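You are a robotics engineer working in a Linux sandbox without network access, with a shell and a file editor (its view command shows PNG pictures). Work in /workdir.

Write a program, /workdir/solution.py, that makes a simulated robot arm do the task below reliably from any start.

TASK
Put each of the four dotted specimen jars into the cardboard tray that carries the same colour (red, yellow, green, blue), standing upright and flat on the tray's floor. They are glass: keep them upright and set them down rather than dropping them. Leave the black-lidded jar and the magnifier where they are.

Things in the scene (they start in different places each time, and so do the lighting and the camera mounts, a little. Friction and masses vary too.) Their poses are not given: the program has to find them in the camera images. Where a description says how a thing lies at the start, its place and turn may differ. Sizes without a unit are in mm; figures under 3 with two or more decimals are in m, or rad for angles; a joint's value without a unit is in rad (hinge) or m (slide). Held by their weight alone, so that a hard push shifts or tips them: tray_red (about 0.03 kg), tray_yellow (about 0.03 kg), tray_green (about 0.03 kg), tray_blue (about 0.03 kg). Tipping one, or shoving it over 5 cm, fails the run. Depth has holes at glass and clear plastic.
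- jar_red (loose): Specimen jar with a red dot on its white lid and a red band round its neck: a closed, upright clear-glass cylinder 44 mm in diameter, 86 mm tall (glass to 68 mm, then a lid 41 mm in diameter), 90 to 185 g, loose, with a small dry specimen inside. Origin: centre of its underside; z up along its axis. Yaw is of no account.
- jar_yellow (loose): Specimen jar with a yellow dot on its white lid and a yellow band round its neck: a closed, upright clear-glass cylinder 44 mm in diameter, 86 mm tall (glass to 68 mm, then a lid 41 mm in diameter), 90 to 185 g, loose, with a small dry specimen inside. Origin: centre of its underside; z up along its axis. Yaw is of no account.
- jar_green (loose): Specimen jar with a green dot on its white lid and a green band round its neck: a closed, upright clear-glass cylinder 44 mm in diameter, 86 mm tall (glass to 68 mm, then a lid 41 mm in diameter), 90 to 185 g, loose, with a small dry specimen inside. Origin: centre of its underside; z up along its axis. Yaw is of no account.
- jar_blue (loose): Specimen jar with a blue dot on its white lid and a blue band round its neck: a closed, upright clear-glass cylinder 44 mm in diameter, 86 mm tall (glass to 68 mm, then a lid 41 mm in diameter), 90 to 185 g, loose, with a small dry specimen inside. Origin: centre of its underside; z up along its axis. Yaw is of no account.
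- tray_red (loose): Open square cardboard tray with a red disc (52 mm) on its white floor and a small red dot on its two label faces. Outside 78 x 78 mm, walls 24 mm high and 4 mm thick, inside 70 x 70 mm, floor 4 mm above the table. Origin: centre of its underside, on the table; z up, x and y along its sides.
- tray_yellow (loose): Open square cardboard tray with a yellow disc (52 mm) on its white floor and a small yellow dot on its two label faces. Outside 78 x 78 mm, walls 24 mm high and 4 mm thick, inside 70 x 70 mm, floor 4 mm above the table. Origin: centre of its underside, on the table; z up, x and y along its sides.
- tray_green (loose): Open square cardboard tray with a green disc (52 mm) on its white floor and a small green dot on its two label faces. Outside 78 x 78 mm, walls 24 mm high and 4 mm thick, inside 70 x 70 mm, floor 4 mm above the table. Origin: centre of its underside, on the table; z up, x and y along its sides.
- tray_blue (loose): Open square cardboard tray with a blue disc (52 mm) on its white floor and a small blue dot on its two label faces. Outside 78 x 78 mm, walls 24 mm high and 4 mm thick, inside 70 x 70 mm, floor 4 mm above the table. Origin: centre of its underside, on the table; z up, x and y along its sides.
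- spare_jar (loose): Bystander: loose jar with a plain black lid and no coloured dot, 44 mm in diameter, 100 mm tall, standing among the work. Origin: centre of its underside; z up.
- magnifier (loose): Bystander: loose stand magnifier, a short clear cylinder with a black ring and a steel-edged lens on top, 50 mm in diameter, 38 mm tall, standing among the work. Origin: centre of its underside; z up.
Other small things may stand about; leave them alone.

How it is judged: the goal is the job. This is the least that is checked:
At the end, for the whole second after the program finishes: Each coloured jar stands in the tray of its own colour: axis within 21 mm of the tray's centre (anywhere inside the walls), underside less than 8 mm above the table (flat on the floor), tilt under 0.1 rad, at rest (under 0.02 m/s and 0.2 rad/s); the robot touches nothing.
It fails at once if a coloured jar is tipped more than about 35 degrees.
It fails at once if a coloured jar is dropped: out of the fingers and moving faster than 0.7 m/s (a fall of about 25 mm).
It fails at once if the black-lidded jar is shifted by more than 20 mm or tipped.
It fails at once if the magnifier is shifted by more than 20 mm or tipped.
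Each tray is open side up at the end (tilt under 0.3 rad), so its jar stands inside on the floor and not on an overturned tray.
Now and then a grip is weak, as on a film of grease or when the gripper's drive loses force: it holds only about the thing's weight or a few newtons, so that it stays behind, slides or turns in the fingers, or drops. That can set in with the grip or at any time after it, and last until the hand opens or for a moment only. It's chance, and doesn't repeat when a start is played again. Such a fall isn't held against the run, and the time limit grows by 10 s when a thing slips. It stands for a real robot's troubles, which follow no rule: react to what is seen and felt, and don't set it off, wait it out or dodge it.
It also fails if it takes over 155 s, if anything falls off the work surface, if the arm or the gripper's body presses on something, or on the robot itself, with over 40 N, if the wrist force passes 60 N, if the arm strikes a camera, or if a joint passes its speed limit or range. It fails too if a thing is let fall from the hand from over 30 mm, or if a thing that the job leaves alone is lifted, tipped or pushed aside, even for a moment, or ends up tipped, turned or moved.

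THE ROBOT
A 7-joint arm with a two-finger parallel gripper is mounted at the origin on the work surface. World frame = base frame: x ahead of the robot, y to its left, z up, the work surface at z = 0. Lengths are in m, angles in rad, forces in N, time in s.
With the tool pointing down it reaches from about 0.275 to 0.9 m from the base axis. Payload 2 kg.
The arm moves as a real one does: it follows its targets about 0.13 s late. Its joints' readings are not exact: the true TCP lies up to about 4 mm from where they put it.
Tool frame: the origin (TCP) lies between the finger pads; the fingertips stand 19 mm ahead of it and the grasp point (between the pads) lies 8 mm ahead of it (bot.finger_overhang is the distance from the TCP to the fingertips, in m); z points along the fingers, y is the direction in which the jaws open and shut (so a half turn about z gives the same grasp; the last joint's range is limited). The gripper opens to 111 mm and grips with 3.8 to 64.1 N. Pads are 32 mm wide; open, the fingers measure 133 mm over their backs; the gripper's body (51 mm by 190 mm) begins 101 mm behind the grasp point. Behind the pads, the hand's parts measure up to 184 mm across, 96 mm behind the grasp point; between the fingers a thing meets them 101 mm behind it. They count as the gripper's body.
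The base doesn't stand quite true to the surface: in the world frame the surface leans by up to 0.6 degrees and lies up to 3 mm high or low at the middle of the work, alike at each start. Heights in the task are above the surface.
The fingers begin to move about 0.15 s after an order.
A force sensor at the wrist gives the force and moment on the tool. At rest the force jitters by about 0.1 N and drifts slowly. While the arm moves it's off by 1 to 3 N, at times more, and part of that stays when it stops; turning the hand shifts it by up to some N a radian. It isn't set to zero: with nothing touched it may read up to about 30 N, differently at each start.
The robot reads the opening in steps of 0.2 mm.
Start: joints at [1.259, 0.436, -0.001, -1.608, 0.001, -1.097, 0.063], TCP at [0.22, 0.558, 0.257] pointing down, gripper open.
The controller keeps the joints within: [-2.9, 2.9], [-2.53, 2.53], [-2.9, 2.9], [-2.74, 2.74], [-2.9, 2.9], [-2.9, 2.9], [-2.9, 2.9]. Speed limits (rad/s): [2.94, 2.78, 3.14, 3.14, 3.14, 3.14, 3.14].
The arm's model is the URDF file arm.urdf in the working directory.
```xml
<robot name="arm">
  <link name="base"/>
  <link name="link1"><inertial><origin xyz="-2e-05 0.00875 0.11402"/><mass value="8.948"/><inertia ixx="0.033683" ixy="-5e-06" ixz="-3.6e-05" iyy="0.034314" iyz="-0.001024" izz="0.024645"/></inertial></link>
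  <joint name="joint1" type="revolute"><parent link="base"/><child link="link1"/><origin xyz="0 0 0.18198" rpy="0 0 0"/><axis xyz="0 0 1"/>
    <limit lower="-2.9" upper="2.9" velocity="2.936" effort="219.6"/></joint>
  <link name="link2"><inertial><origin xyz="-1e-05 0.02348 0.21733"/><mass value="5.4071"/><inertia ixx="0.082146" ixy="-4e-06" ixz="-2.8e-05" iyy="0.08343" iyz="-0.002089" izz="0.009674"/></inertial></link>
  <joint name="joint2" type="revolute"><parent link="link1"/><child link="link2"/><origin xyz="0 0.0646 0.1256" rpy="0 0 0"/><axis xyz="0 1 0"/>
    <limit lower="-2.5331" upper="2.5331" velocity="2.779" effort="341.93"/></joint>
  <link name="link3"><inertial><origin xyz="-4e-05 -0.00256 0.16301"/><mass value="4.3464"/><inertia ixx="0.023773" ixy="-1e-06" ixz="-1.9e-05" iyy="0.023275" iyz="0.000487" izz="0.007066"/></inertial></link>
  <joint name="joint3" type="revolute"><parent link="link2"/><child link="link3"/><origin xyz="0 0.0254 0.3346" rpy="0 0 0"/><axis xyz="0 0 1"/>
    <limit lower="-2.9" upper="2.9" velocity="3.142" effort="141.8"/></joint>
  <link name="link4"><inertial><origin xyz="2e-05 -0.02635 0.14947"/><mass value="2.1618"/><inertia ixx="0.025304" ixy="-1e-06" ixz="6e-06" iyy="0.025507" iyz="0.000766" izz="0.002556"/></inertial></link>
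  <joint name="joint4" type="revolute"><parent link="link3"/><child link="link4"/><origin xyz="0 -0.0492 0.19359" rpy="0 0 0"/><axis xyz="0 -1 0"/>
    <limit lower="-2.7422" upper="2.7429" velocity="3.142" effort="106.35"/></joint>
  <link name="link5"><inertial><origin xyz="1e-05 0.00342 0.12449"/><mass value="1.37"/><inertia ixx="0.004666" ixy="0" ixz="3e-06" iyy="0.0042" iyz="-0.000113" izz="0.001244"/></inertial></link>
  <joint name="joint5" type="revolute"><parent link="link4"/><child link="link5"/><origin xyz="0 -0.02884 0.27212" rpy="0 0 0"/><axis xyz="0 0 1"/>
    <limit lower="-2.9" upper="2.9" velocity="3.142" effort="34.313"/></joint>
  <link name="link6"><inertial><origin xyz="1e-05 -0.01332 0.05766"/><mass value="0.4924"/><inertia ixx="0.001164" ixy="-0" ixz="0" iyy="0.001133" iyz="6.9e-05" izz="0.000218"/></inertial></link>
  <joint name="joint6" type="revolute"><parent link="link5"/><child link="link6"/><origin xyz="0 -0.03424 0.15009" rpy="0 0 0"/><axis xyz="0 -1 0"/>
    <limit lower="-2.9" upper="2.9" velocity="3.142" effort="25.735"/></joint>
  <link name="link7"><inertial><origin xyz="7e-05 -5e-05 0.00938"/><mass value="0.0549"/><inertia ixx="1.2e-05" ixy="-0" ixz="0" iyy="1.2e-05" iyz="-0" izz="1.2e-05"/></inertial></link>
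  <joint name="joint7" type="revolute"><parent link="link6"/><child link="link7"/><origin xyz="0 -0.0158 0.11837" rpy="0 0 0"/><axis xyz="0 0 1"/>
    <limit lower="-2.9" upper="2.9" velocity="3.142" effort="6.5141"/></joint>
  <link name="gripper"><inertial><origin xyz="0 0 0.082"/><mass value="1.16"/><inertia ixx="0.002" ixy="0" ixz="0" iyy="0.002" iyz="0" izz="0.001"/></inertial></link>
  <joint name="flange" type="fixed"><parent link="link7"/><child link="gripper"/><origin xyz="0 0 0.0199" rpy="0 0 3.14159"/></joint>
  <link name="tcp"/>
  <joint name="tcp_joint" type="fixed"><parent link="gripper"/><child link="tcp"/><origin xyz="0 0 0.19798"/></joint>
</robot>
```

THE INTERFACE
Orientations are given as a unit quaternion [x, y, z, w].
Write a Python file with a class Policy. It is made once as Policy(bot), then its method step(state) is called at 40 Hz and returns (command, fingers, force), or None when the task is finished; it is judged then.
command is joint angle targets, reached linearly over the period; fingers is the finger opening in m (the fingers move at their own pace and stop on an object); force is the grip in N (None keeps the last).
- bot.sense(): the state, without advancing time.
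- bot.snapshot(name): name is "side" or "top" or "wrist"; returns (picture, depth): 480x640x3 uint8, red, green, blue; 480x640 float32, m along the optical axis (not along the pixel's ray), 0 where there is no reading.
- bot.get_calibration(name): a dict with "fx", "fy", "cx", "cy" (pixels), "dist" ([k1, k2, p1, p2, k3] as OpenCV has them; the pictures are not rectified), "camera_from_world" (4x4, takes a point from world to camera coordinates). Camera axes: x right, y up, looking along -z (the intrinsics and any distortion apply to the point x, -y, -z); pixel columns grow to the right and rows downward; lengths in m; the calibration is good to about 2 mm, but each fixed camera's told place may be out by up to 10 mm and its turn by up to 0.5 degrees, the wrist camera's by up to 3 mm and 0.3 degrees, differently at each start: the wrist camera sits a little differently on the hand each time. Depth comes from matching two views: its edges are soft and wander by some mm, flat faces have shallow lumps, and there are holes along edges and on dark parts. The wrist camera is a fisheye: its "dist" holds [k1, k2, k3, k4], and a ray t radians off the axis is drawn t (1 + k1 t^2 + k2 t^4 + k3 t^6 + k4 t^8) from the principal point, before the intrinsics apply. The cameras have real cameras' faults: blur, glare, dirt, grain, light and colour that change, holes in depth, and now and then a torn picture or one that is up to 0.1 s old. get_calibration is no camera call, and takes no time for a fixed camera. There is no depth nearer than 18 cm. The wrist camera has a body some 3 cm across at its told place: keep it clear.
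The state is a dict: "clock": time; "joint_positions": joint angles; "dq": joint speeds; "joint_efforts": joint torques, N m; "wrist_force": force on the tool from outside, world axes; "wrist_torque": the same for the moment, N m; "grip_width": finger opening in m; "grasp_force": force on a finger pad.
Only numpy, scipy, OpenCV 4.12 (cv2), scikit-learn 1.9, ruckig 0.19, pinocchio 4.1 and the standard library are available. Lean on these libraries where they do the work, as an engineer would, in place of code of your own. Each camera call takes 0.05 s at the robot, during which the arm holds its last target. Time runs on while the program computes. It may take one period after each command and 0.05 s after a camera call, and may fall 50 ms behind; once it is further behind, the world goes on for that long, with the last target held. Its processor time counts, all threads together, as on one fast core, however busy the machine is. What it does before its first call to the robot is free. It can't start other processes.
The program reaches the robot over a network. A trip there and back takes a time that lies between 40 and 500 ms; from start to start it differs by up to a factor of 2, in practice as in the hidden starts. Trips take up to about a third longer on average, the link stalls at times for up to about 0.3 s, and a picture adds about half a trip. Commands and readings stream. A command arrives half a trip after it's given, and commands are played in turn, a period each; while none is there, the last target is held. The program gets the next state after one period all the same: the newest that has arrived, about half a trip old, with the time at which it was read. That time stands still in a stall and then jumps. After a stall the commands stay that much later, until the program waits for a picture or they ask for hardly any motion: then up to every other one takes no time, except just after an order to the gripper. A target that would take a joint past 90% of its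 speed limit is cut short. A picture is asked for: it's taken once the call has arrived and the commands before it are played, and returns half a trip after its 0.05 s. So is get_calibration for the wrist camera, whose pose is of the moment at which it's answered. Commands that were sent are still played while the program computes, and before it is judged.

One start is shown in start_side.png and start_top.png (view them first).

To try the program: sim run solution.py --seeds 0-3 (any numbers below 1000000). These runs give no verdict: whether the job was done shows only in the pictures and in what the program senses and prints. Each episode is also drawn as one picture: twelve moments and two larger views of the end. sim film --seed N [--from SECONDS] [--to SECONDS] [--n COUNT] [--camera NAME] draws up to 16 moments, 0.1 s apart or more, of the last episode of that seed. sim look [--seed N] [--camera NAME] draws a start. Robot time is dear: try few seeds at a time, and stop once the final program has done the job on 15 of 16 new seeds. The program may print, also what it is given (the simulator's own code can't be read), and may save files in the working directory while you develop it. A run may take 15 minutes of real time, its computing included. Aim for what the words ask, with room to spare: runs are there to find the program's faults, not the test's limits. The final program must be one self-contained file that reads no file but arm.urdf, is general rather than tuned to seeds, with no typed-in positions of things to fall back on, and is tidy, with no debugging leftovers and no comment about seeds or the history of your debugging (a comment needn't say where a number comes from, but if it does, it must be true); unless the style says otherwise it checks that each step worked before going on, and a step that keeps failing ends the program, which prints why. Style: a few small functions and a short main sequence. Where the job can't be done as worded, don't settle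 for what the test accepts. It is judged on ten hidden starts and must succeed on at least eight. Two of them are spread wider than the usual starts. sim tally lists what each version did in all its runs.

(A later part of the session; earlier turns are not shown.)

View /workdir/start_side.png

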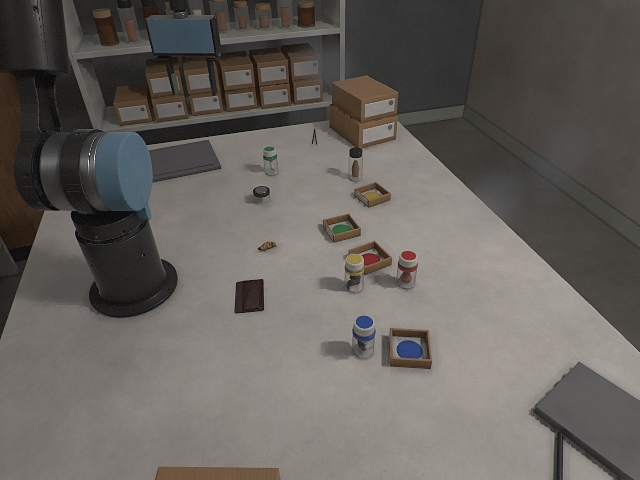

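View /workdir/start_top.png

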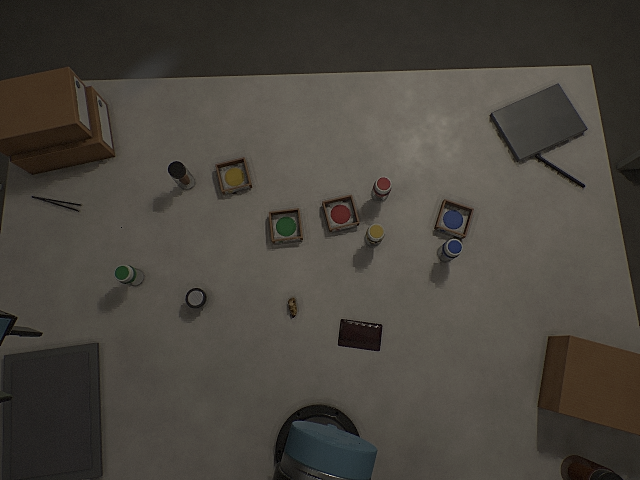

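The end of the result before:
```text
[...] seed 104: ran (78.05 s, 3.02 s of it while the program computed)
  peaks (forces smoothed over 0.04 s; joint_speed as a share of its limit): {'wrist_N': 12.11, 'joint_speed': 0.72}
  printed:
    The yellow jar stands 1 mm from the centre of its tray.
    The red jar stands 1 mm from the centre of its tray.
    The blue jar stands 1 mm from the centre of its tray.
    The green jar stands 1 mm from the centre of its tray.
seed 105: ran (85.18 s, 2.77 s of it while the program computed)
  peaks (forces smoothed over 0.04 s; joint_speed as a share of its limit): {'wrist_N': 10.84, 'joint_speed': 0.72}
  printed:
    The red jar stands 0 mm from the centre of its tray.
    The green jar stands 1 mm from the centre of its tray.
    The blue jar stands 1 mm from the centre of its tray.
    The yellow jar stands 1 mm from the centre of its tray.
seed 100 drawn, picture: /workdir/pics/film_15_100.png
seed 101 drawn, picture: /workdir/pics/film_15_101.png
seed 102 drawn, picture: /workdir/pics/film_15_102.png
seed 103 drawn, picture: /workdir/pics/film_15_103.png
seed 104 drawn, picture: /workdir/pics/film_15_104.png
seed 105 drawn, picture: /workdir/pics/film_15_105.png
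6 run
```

```bash
cd /workdir; sim film --seed 103 --from 14 --to 23 --n 16 --camera wrist; python -c "
import cv2,numpy as np,glob,os
im=cv2.imread(max(glob.glob('pics/part*'),key=os.path.getmtime))
T=[cv2.resize(im[r*225+85:r*225+145,c*300+110:c*300+190],None,fx=4,fy=4,interpolation=2) for r in range(4) for c in range(4)]
cv2.imwrite('m.png',np.vstack([np.hstack(T[i:i+4]) for i in range(0,16,4)]))
E=[cv2.imread(f'pics/film_15_{s}.png')[675:] for s in range(100,106)]
cv2.imwrite('m2.png',np.hstack([np.vstack(E[:3]),np.vstack(E[3:])]))"
```

View /workdir/m.png

View /workdir/m2.png

```text
picture: /workdir/pics/part_1_103.png
```

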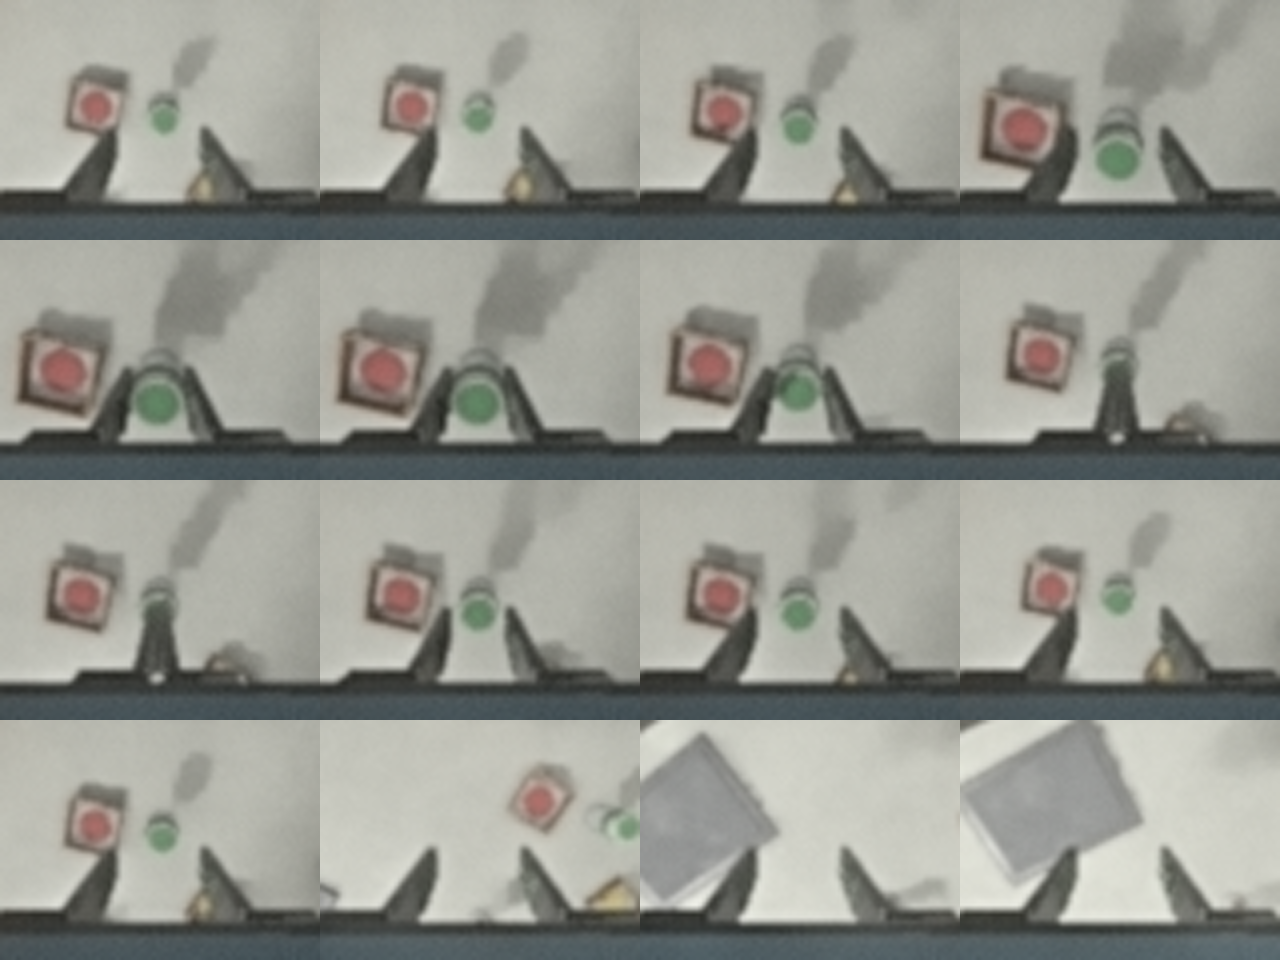

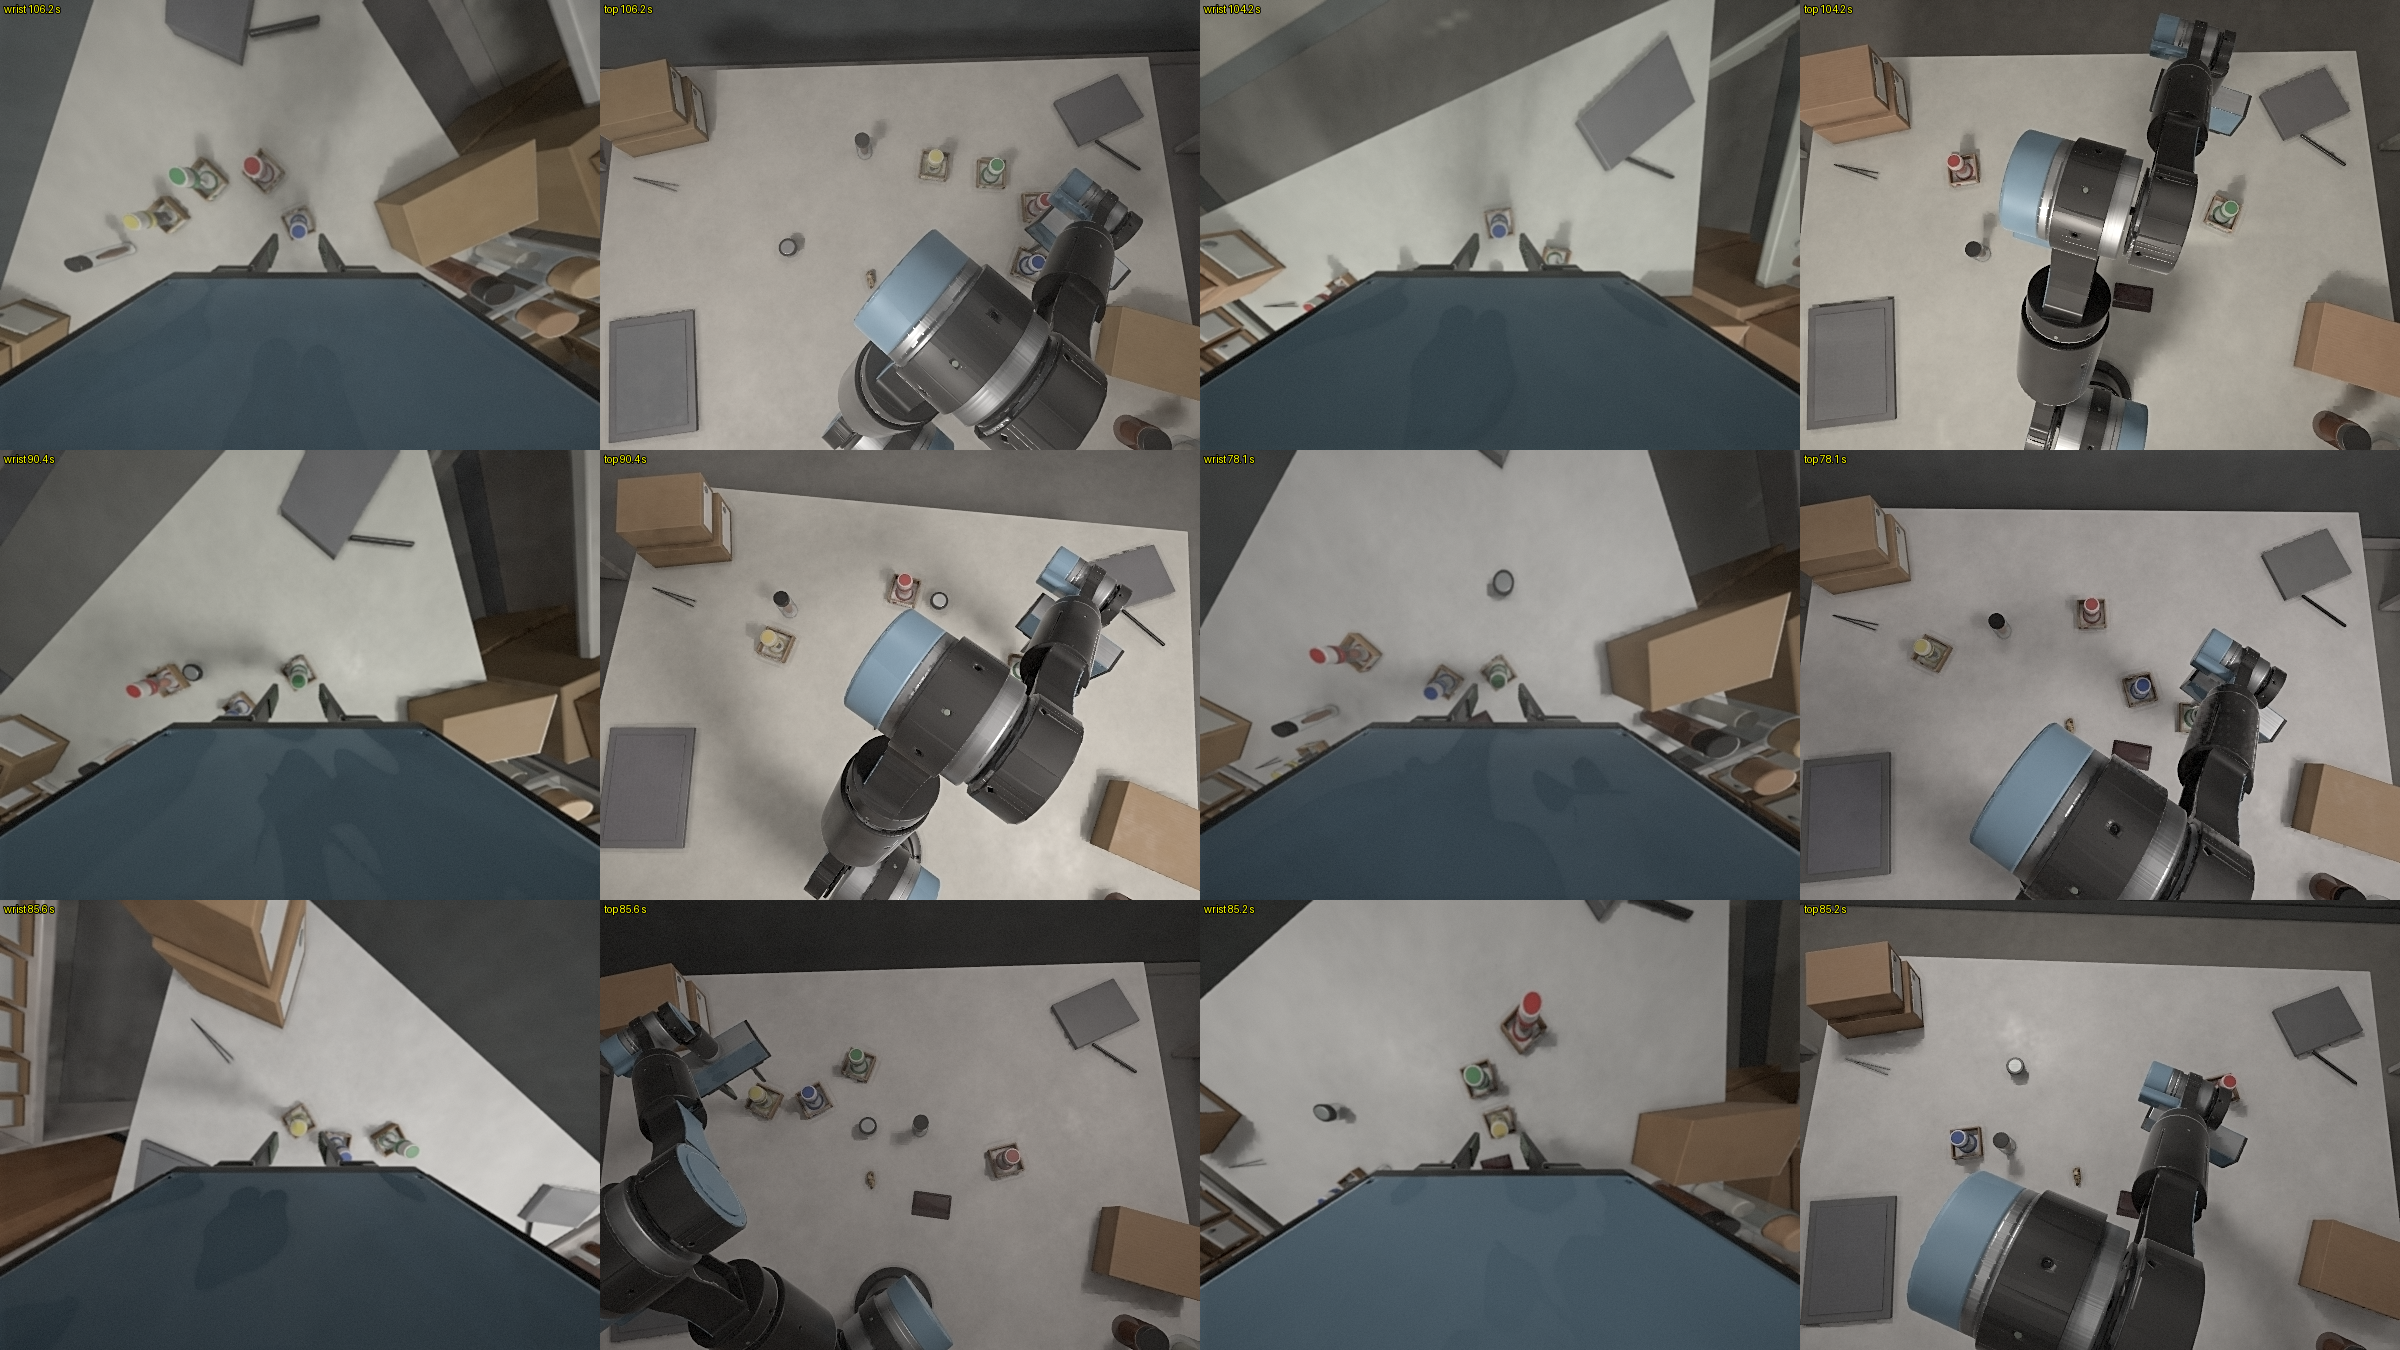

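```bash
cd /workdir; sim run solution.py --seeds 106-110; sim run solution.py --seeds 111-115
```

```text
seed 106: ran (84.95 s, 3.18 s of it while the program computed)
  peaks (forces smoothed over 0.04 s; joint_speed as a share of its limit): {'wrist_N': 8.38, 'joint_speed': 0.72}
  printed:
    The blue jar stands 2 mm from the centre of its tray.
    The green jar stands 2 mm from the centre of its tray.
    The red jar stands 1 mm from the centre of its tray.
    The yellow jar stands 1 mm from the centre of its tray.
seed 107: ran (82.49 s, 2.76 s of it while the program computed)
  peaks (forces smoothed over 0.04 s; joint_speed as a share of its limit): {'wrist_N': 8.92, 'joint_speed': 0.72}
  printed:
    The red jar stands 3 mm from the centre of its tray.
    The blue jar stands 1 mm from the centre of its tray.
    The green jar stands 1 mm from the centre of its tray.
    The yellow jar stands 1 mm from the centre of its tray.
seed 108: ran (80.69 s, 2.9 s of it while the program computed)
  peaks (forces smoothed over 0.04 s; joint_speed as a share of its limit): {'wrist_N': 10.17, 'joint_speed': 0.72}
  printed:
    The green jar stands 2 mm from the centre of its tray.
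    The blue jar stands 1 mm from the centre of its tray.
    The yellow jar stands 1 mm from the centre of its tray.
    The red jar stands 1 mm from the centre of its tray.
seed 109: ran (108.78 s, 4.38 s of it while the program computed)
  peaks (forces smoothed over 0.04 s; joint_speed as a share of its limit): {'wrist_N': 13.4, 'joint_speed': 0.71}
  printed:
    Trying the green jar again: it slipped as it was lifted.
    The green jar stands 2 mm from the centre of its tray.
    The blue jar stands 1 mm from the centre of its tray.
    The red jar stands 1 mm from the centre of its tray.
    The yellow jar stands 2 mm from the centre of its tray.
seed 110: ran (89.94 s, 3.04 s of it while the program computed)
  peaks (forces smoothed over 0.04 s; joint_speed as a share of its limit): {'wrist_N': 9.12, 'joint_speed': 0.72}
  printed:
    The yellow jar stands 3 mm from the centre of its tray.
    The blue jar stands 1 mm from the centre of its tray.
    The red jar stands 1 mm from the centre of its tray.
    The green jar stands 1 mm from the centre of its tray.
seed 106 drawn, picture: /workdir/pics/film_20_106.png
seed 107 drawn, picture: /workdir/pics/film_20_107.png
seed 108 drawn, picture: /workdir/pics/film_20_108.png
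seed 109 drawn, picture: /workdir/pics/film_20_109.png
seed 110 drawn, picture: /workdir/pics/film_20_110.png
5 run
seed 111: ran (85.18 s, 3.07 s of it while the program computed)
  peaks (forces smoothed over 0.04 s; joint_speed as a share of its limit): {'wrist_N': 8.38, 'joint_speed': 0.72}
  printed:
    The green jar stands 1 mm from the centre of its tray.
    The blue jar stands 2 mm from the centre of its tray.
    The yellow jar stands 2 mm from the centre of its tray.
    The red jar stands 1 mm from the centre of its tray.
seed 112: ran (89.96 s, 2.92 s of it while the program computed)
  peaks (forces smoothed over 0.04 s; joint_speed as a share of its limit): {'wrist_N': 9.0, 'joint_speed': 0.72}
  printed:
    The blue jar stands 3 mm from the centre of its tray.
    The yellow jar stands 1 mm from the centre of its tray.
    The green jar stands 1 mm from the centre of its tray.
    The red jar stands 1 mm from the centre of its tray.
seed 113: ran (86.16 s, 2.77 s of it while the program computed)
  peaks (forces smoothed over 0.04 s; joint_speed as a share of its limit): {'wrist_N': 12.97, 'joint_speed': 0.72}
  printed:
    The blue jar stands 1 mm from the centre of its tray.
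    The red jar stands 1 mm from the centre of its tray.
    The green jar stands 1 mm from the centre of its tray.
    The yellow jar stands 1 mm from the centre of its tray.
seed 114: ran (86.56 s, 2.73 s of it while the program computed)
  peaks (forces smoothed over 0.04 s; joint_speed as a share of its limit): {'wrist_N': 11.7, 'joint_speed': 0.72}
  printed:
    The blue jar stands 2 mm from the centre of its tray.
    The green jar stands 1 mm from the centre of its tray.
    The yellow jar stands 1 mm from the centre of its tray.
    The red jar stands 1 mm from the centre of its tray.
seed 115: ran (82.82 s, 2.8 s of it while the program computed)
  peaks (forces smoothed over 0.04 s; joint_speed as a share of its limit): {'wrist_N': 9.78, 'joint_speed': 0.72}
  printed:
    The blue jar stands 1 mm from the centre of its tray.
    The green jar stands 0 mm from the centre of its tray.
    The red jar stands 2 mm from the centre of its tray.
    The yellow jar stands 1 mm from the centre of its tray.
seed 111 drawn, picture: /workdir/pics/film_25_111.png
seed 112 drawn, picture: /workdir/pics/film_25_112.png
seed 113 drawn, picture: /workdir/pics/film_25_113.png
seed 114 drawn, picture: /workdir/pics/film_25_114.png
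seed 115 drawn, picture: /workdir/pics/film_25_115.png
5 run
```

```bash
cd /workdir; python -c "
import cv2,numpy as np,glob
F=[cv2.imread(glob.glob(f'pics/film_*_{s}.png')[0]) for s in range(100,116)]
T=[cv2.resize(np.hstack([f[50:190,90:250],f[500:640,990:1150]]),None,fx=2,fy=2,interpolation=2) for f in F]+[np.zeros((280,640,3),'uint8')]*2
cv2.imwrite('m.png',np.vstack([np.hstack(T[i:i+3]) for i in range(0,18,3)]))"; sim tally; rm -rf data edit.py t[1-5].py tail.txt dev.py fault.py probe.py __pycache__ m2.png
```

View /workdir/m.png

```text
version 1, probe.py: 1 runs, on seeds 0; peak wrist force 0 N, highest fall 0 mm, largest shift of a thing to be left alone 0 mm
version 2, dev.py: 2 runs, on seeds 0-1; peak wrist force 55 N, highest fall 0 mm, largest shift of a thing to be left alone 0 mm
version 3, dev.py: 4 runs, on seeds 2-5; peak wrist force 12 N, highest fall 0 mm, largest shift of a thing to be left alone 0 mm
version 4, fault.py: 2 runs, on seeds 6-7; peak wrist force 14 N, highest fall 42 mm, largest shift of a thing to be left alone 0 mm
version 5, solution.py as it stands: 16 runs, on seeds 100-115; peak wrist force 13 N, highest fall 0 mm, largest shift of a thing to be left alone 0 mm
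```

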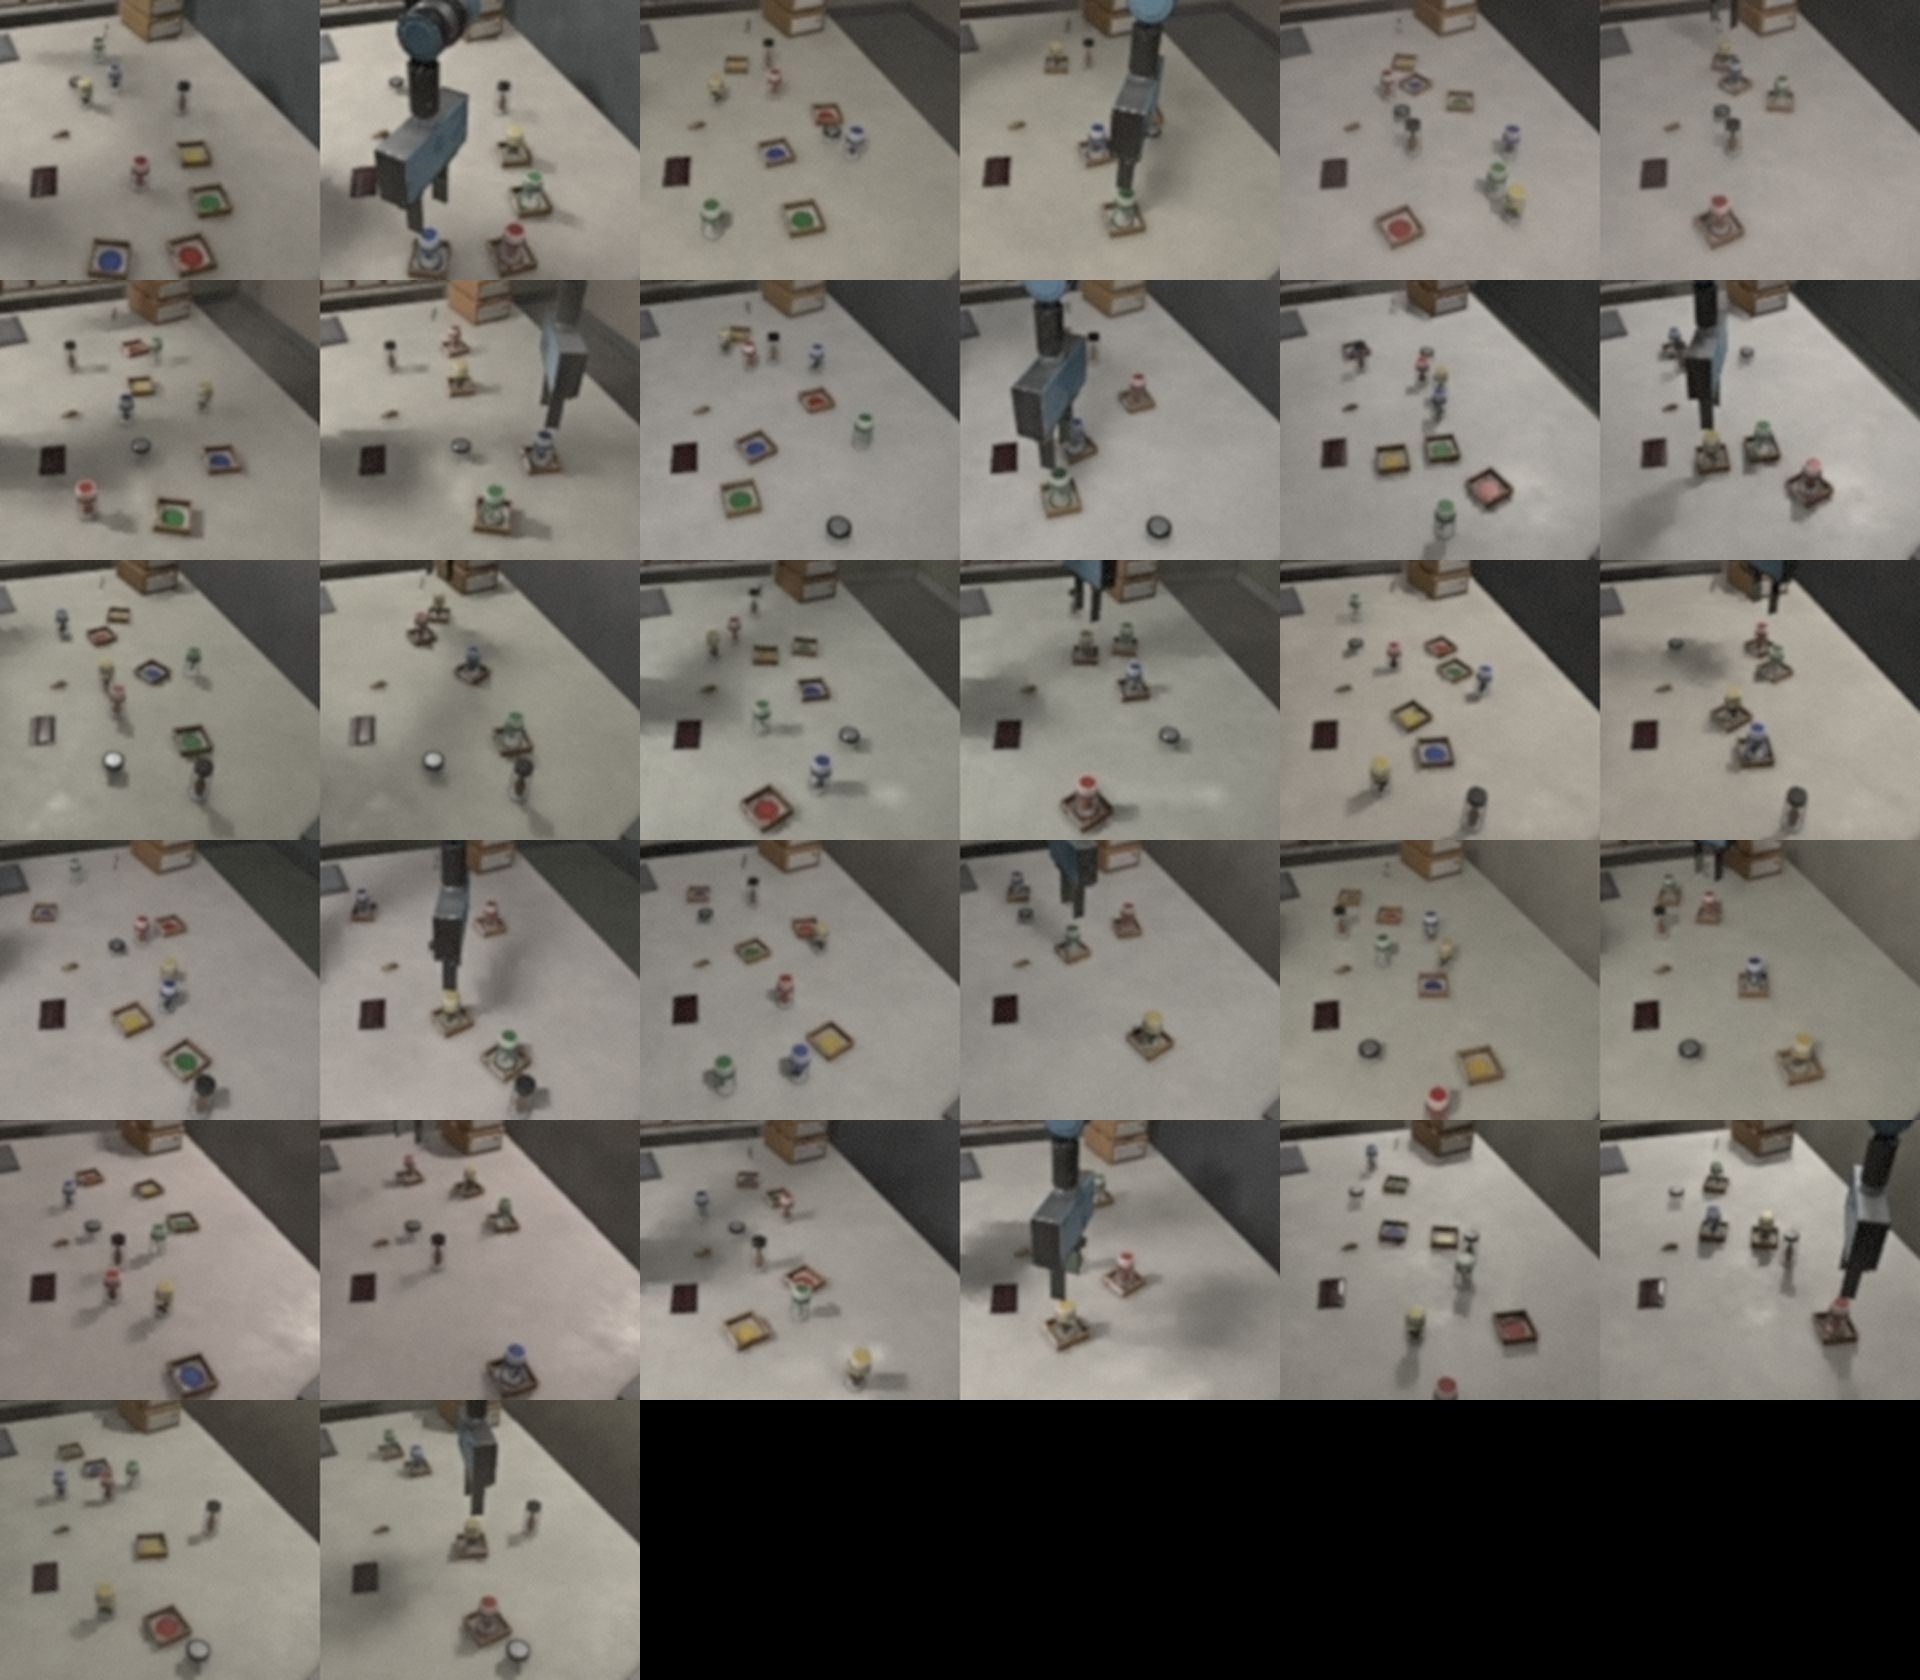

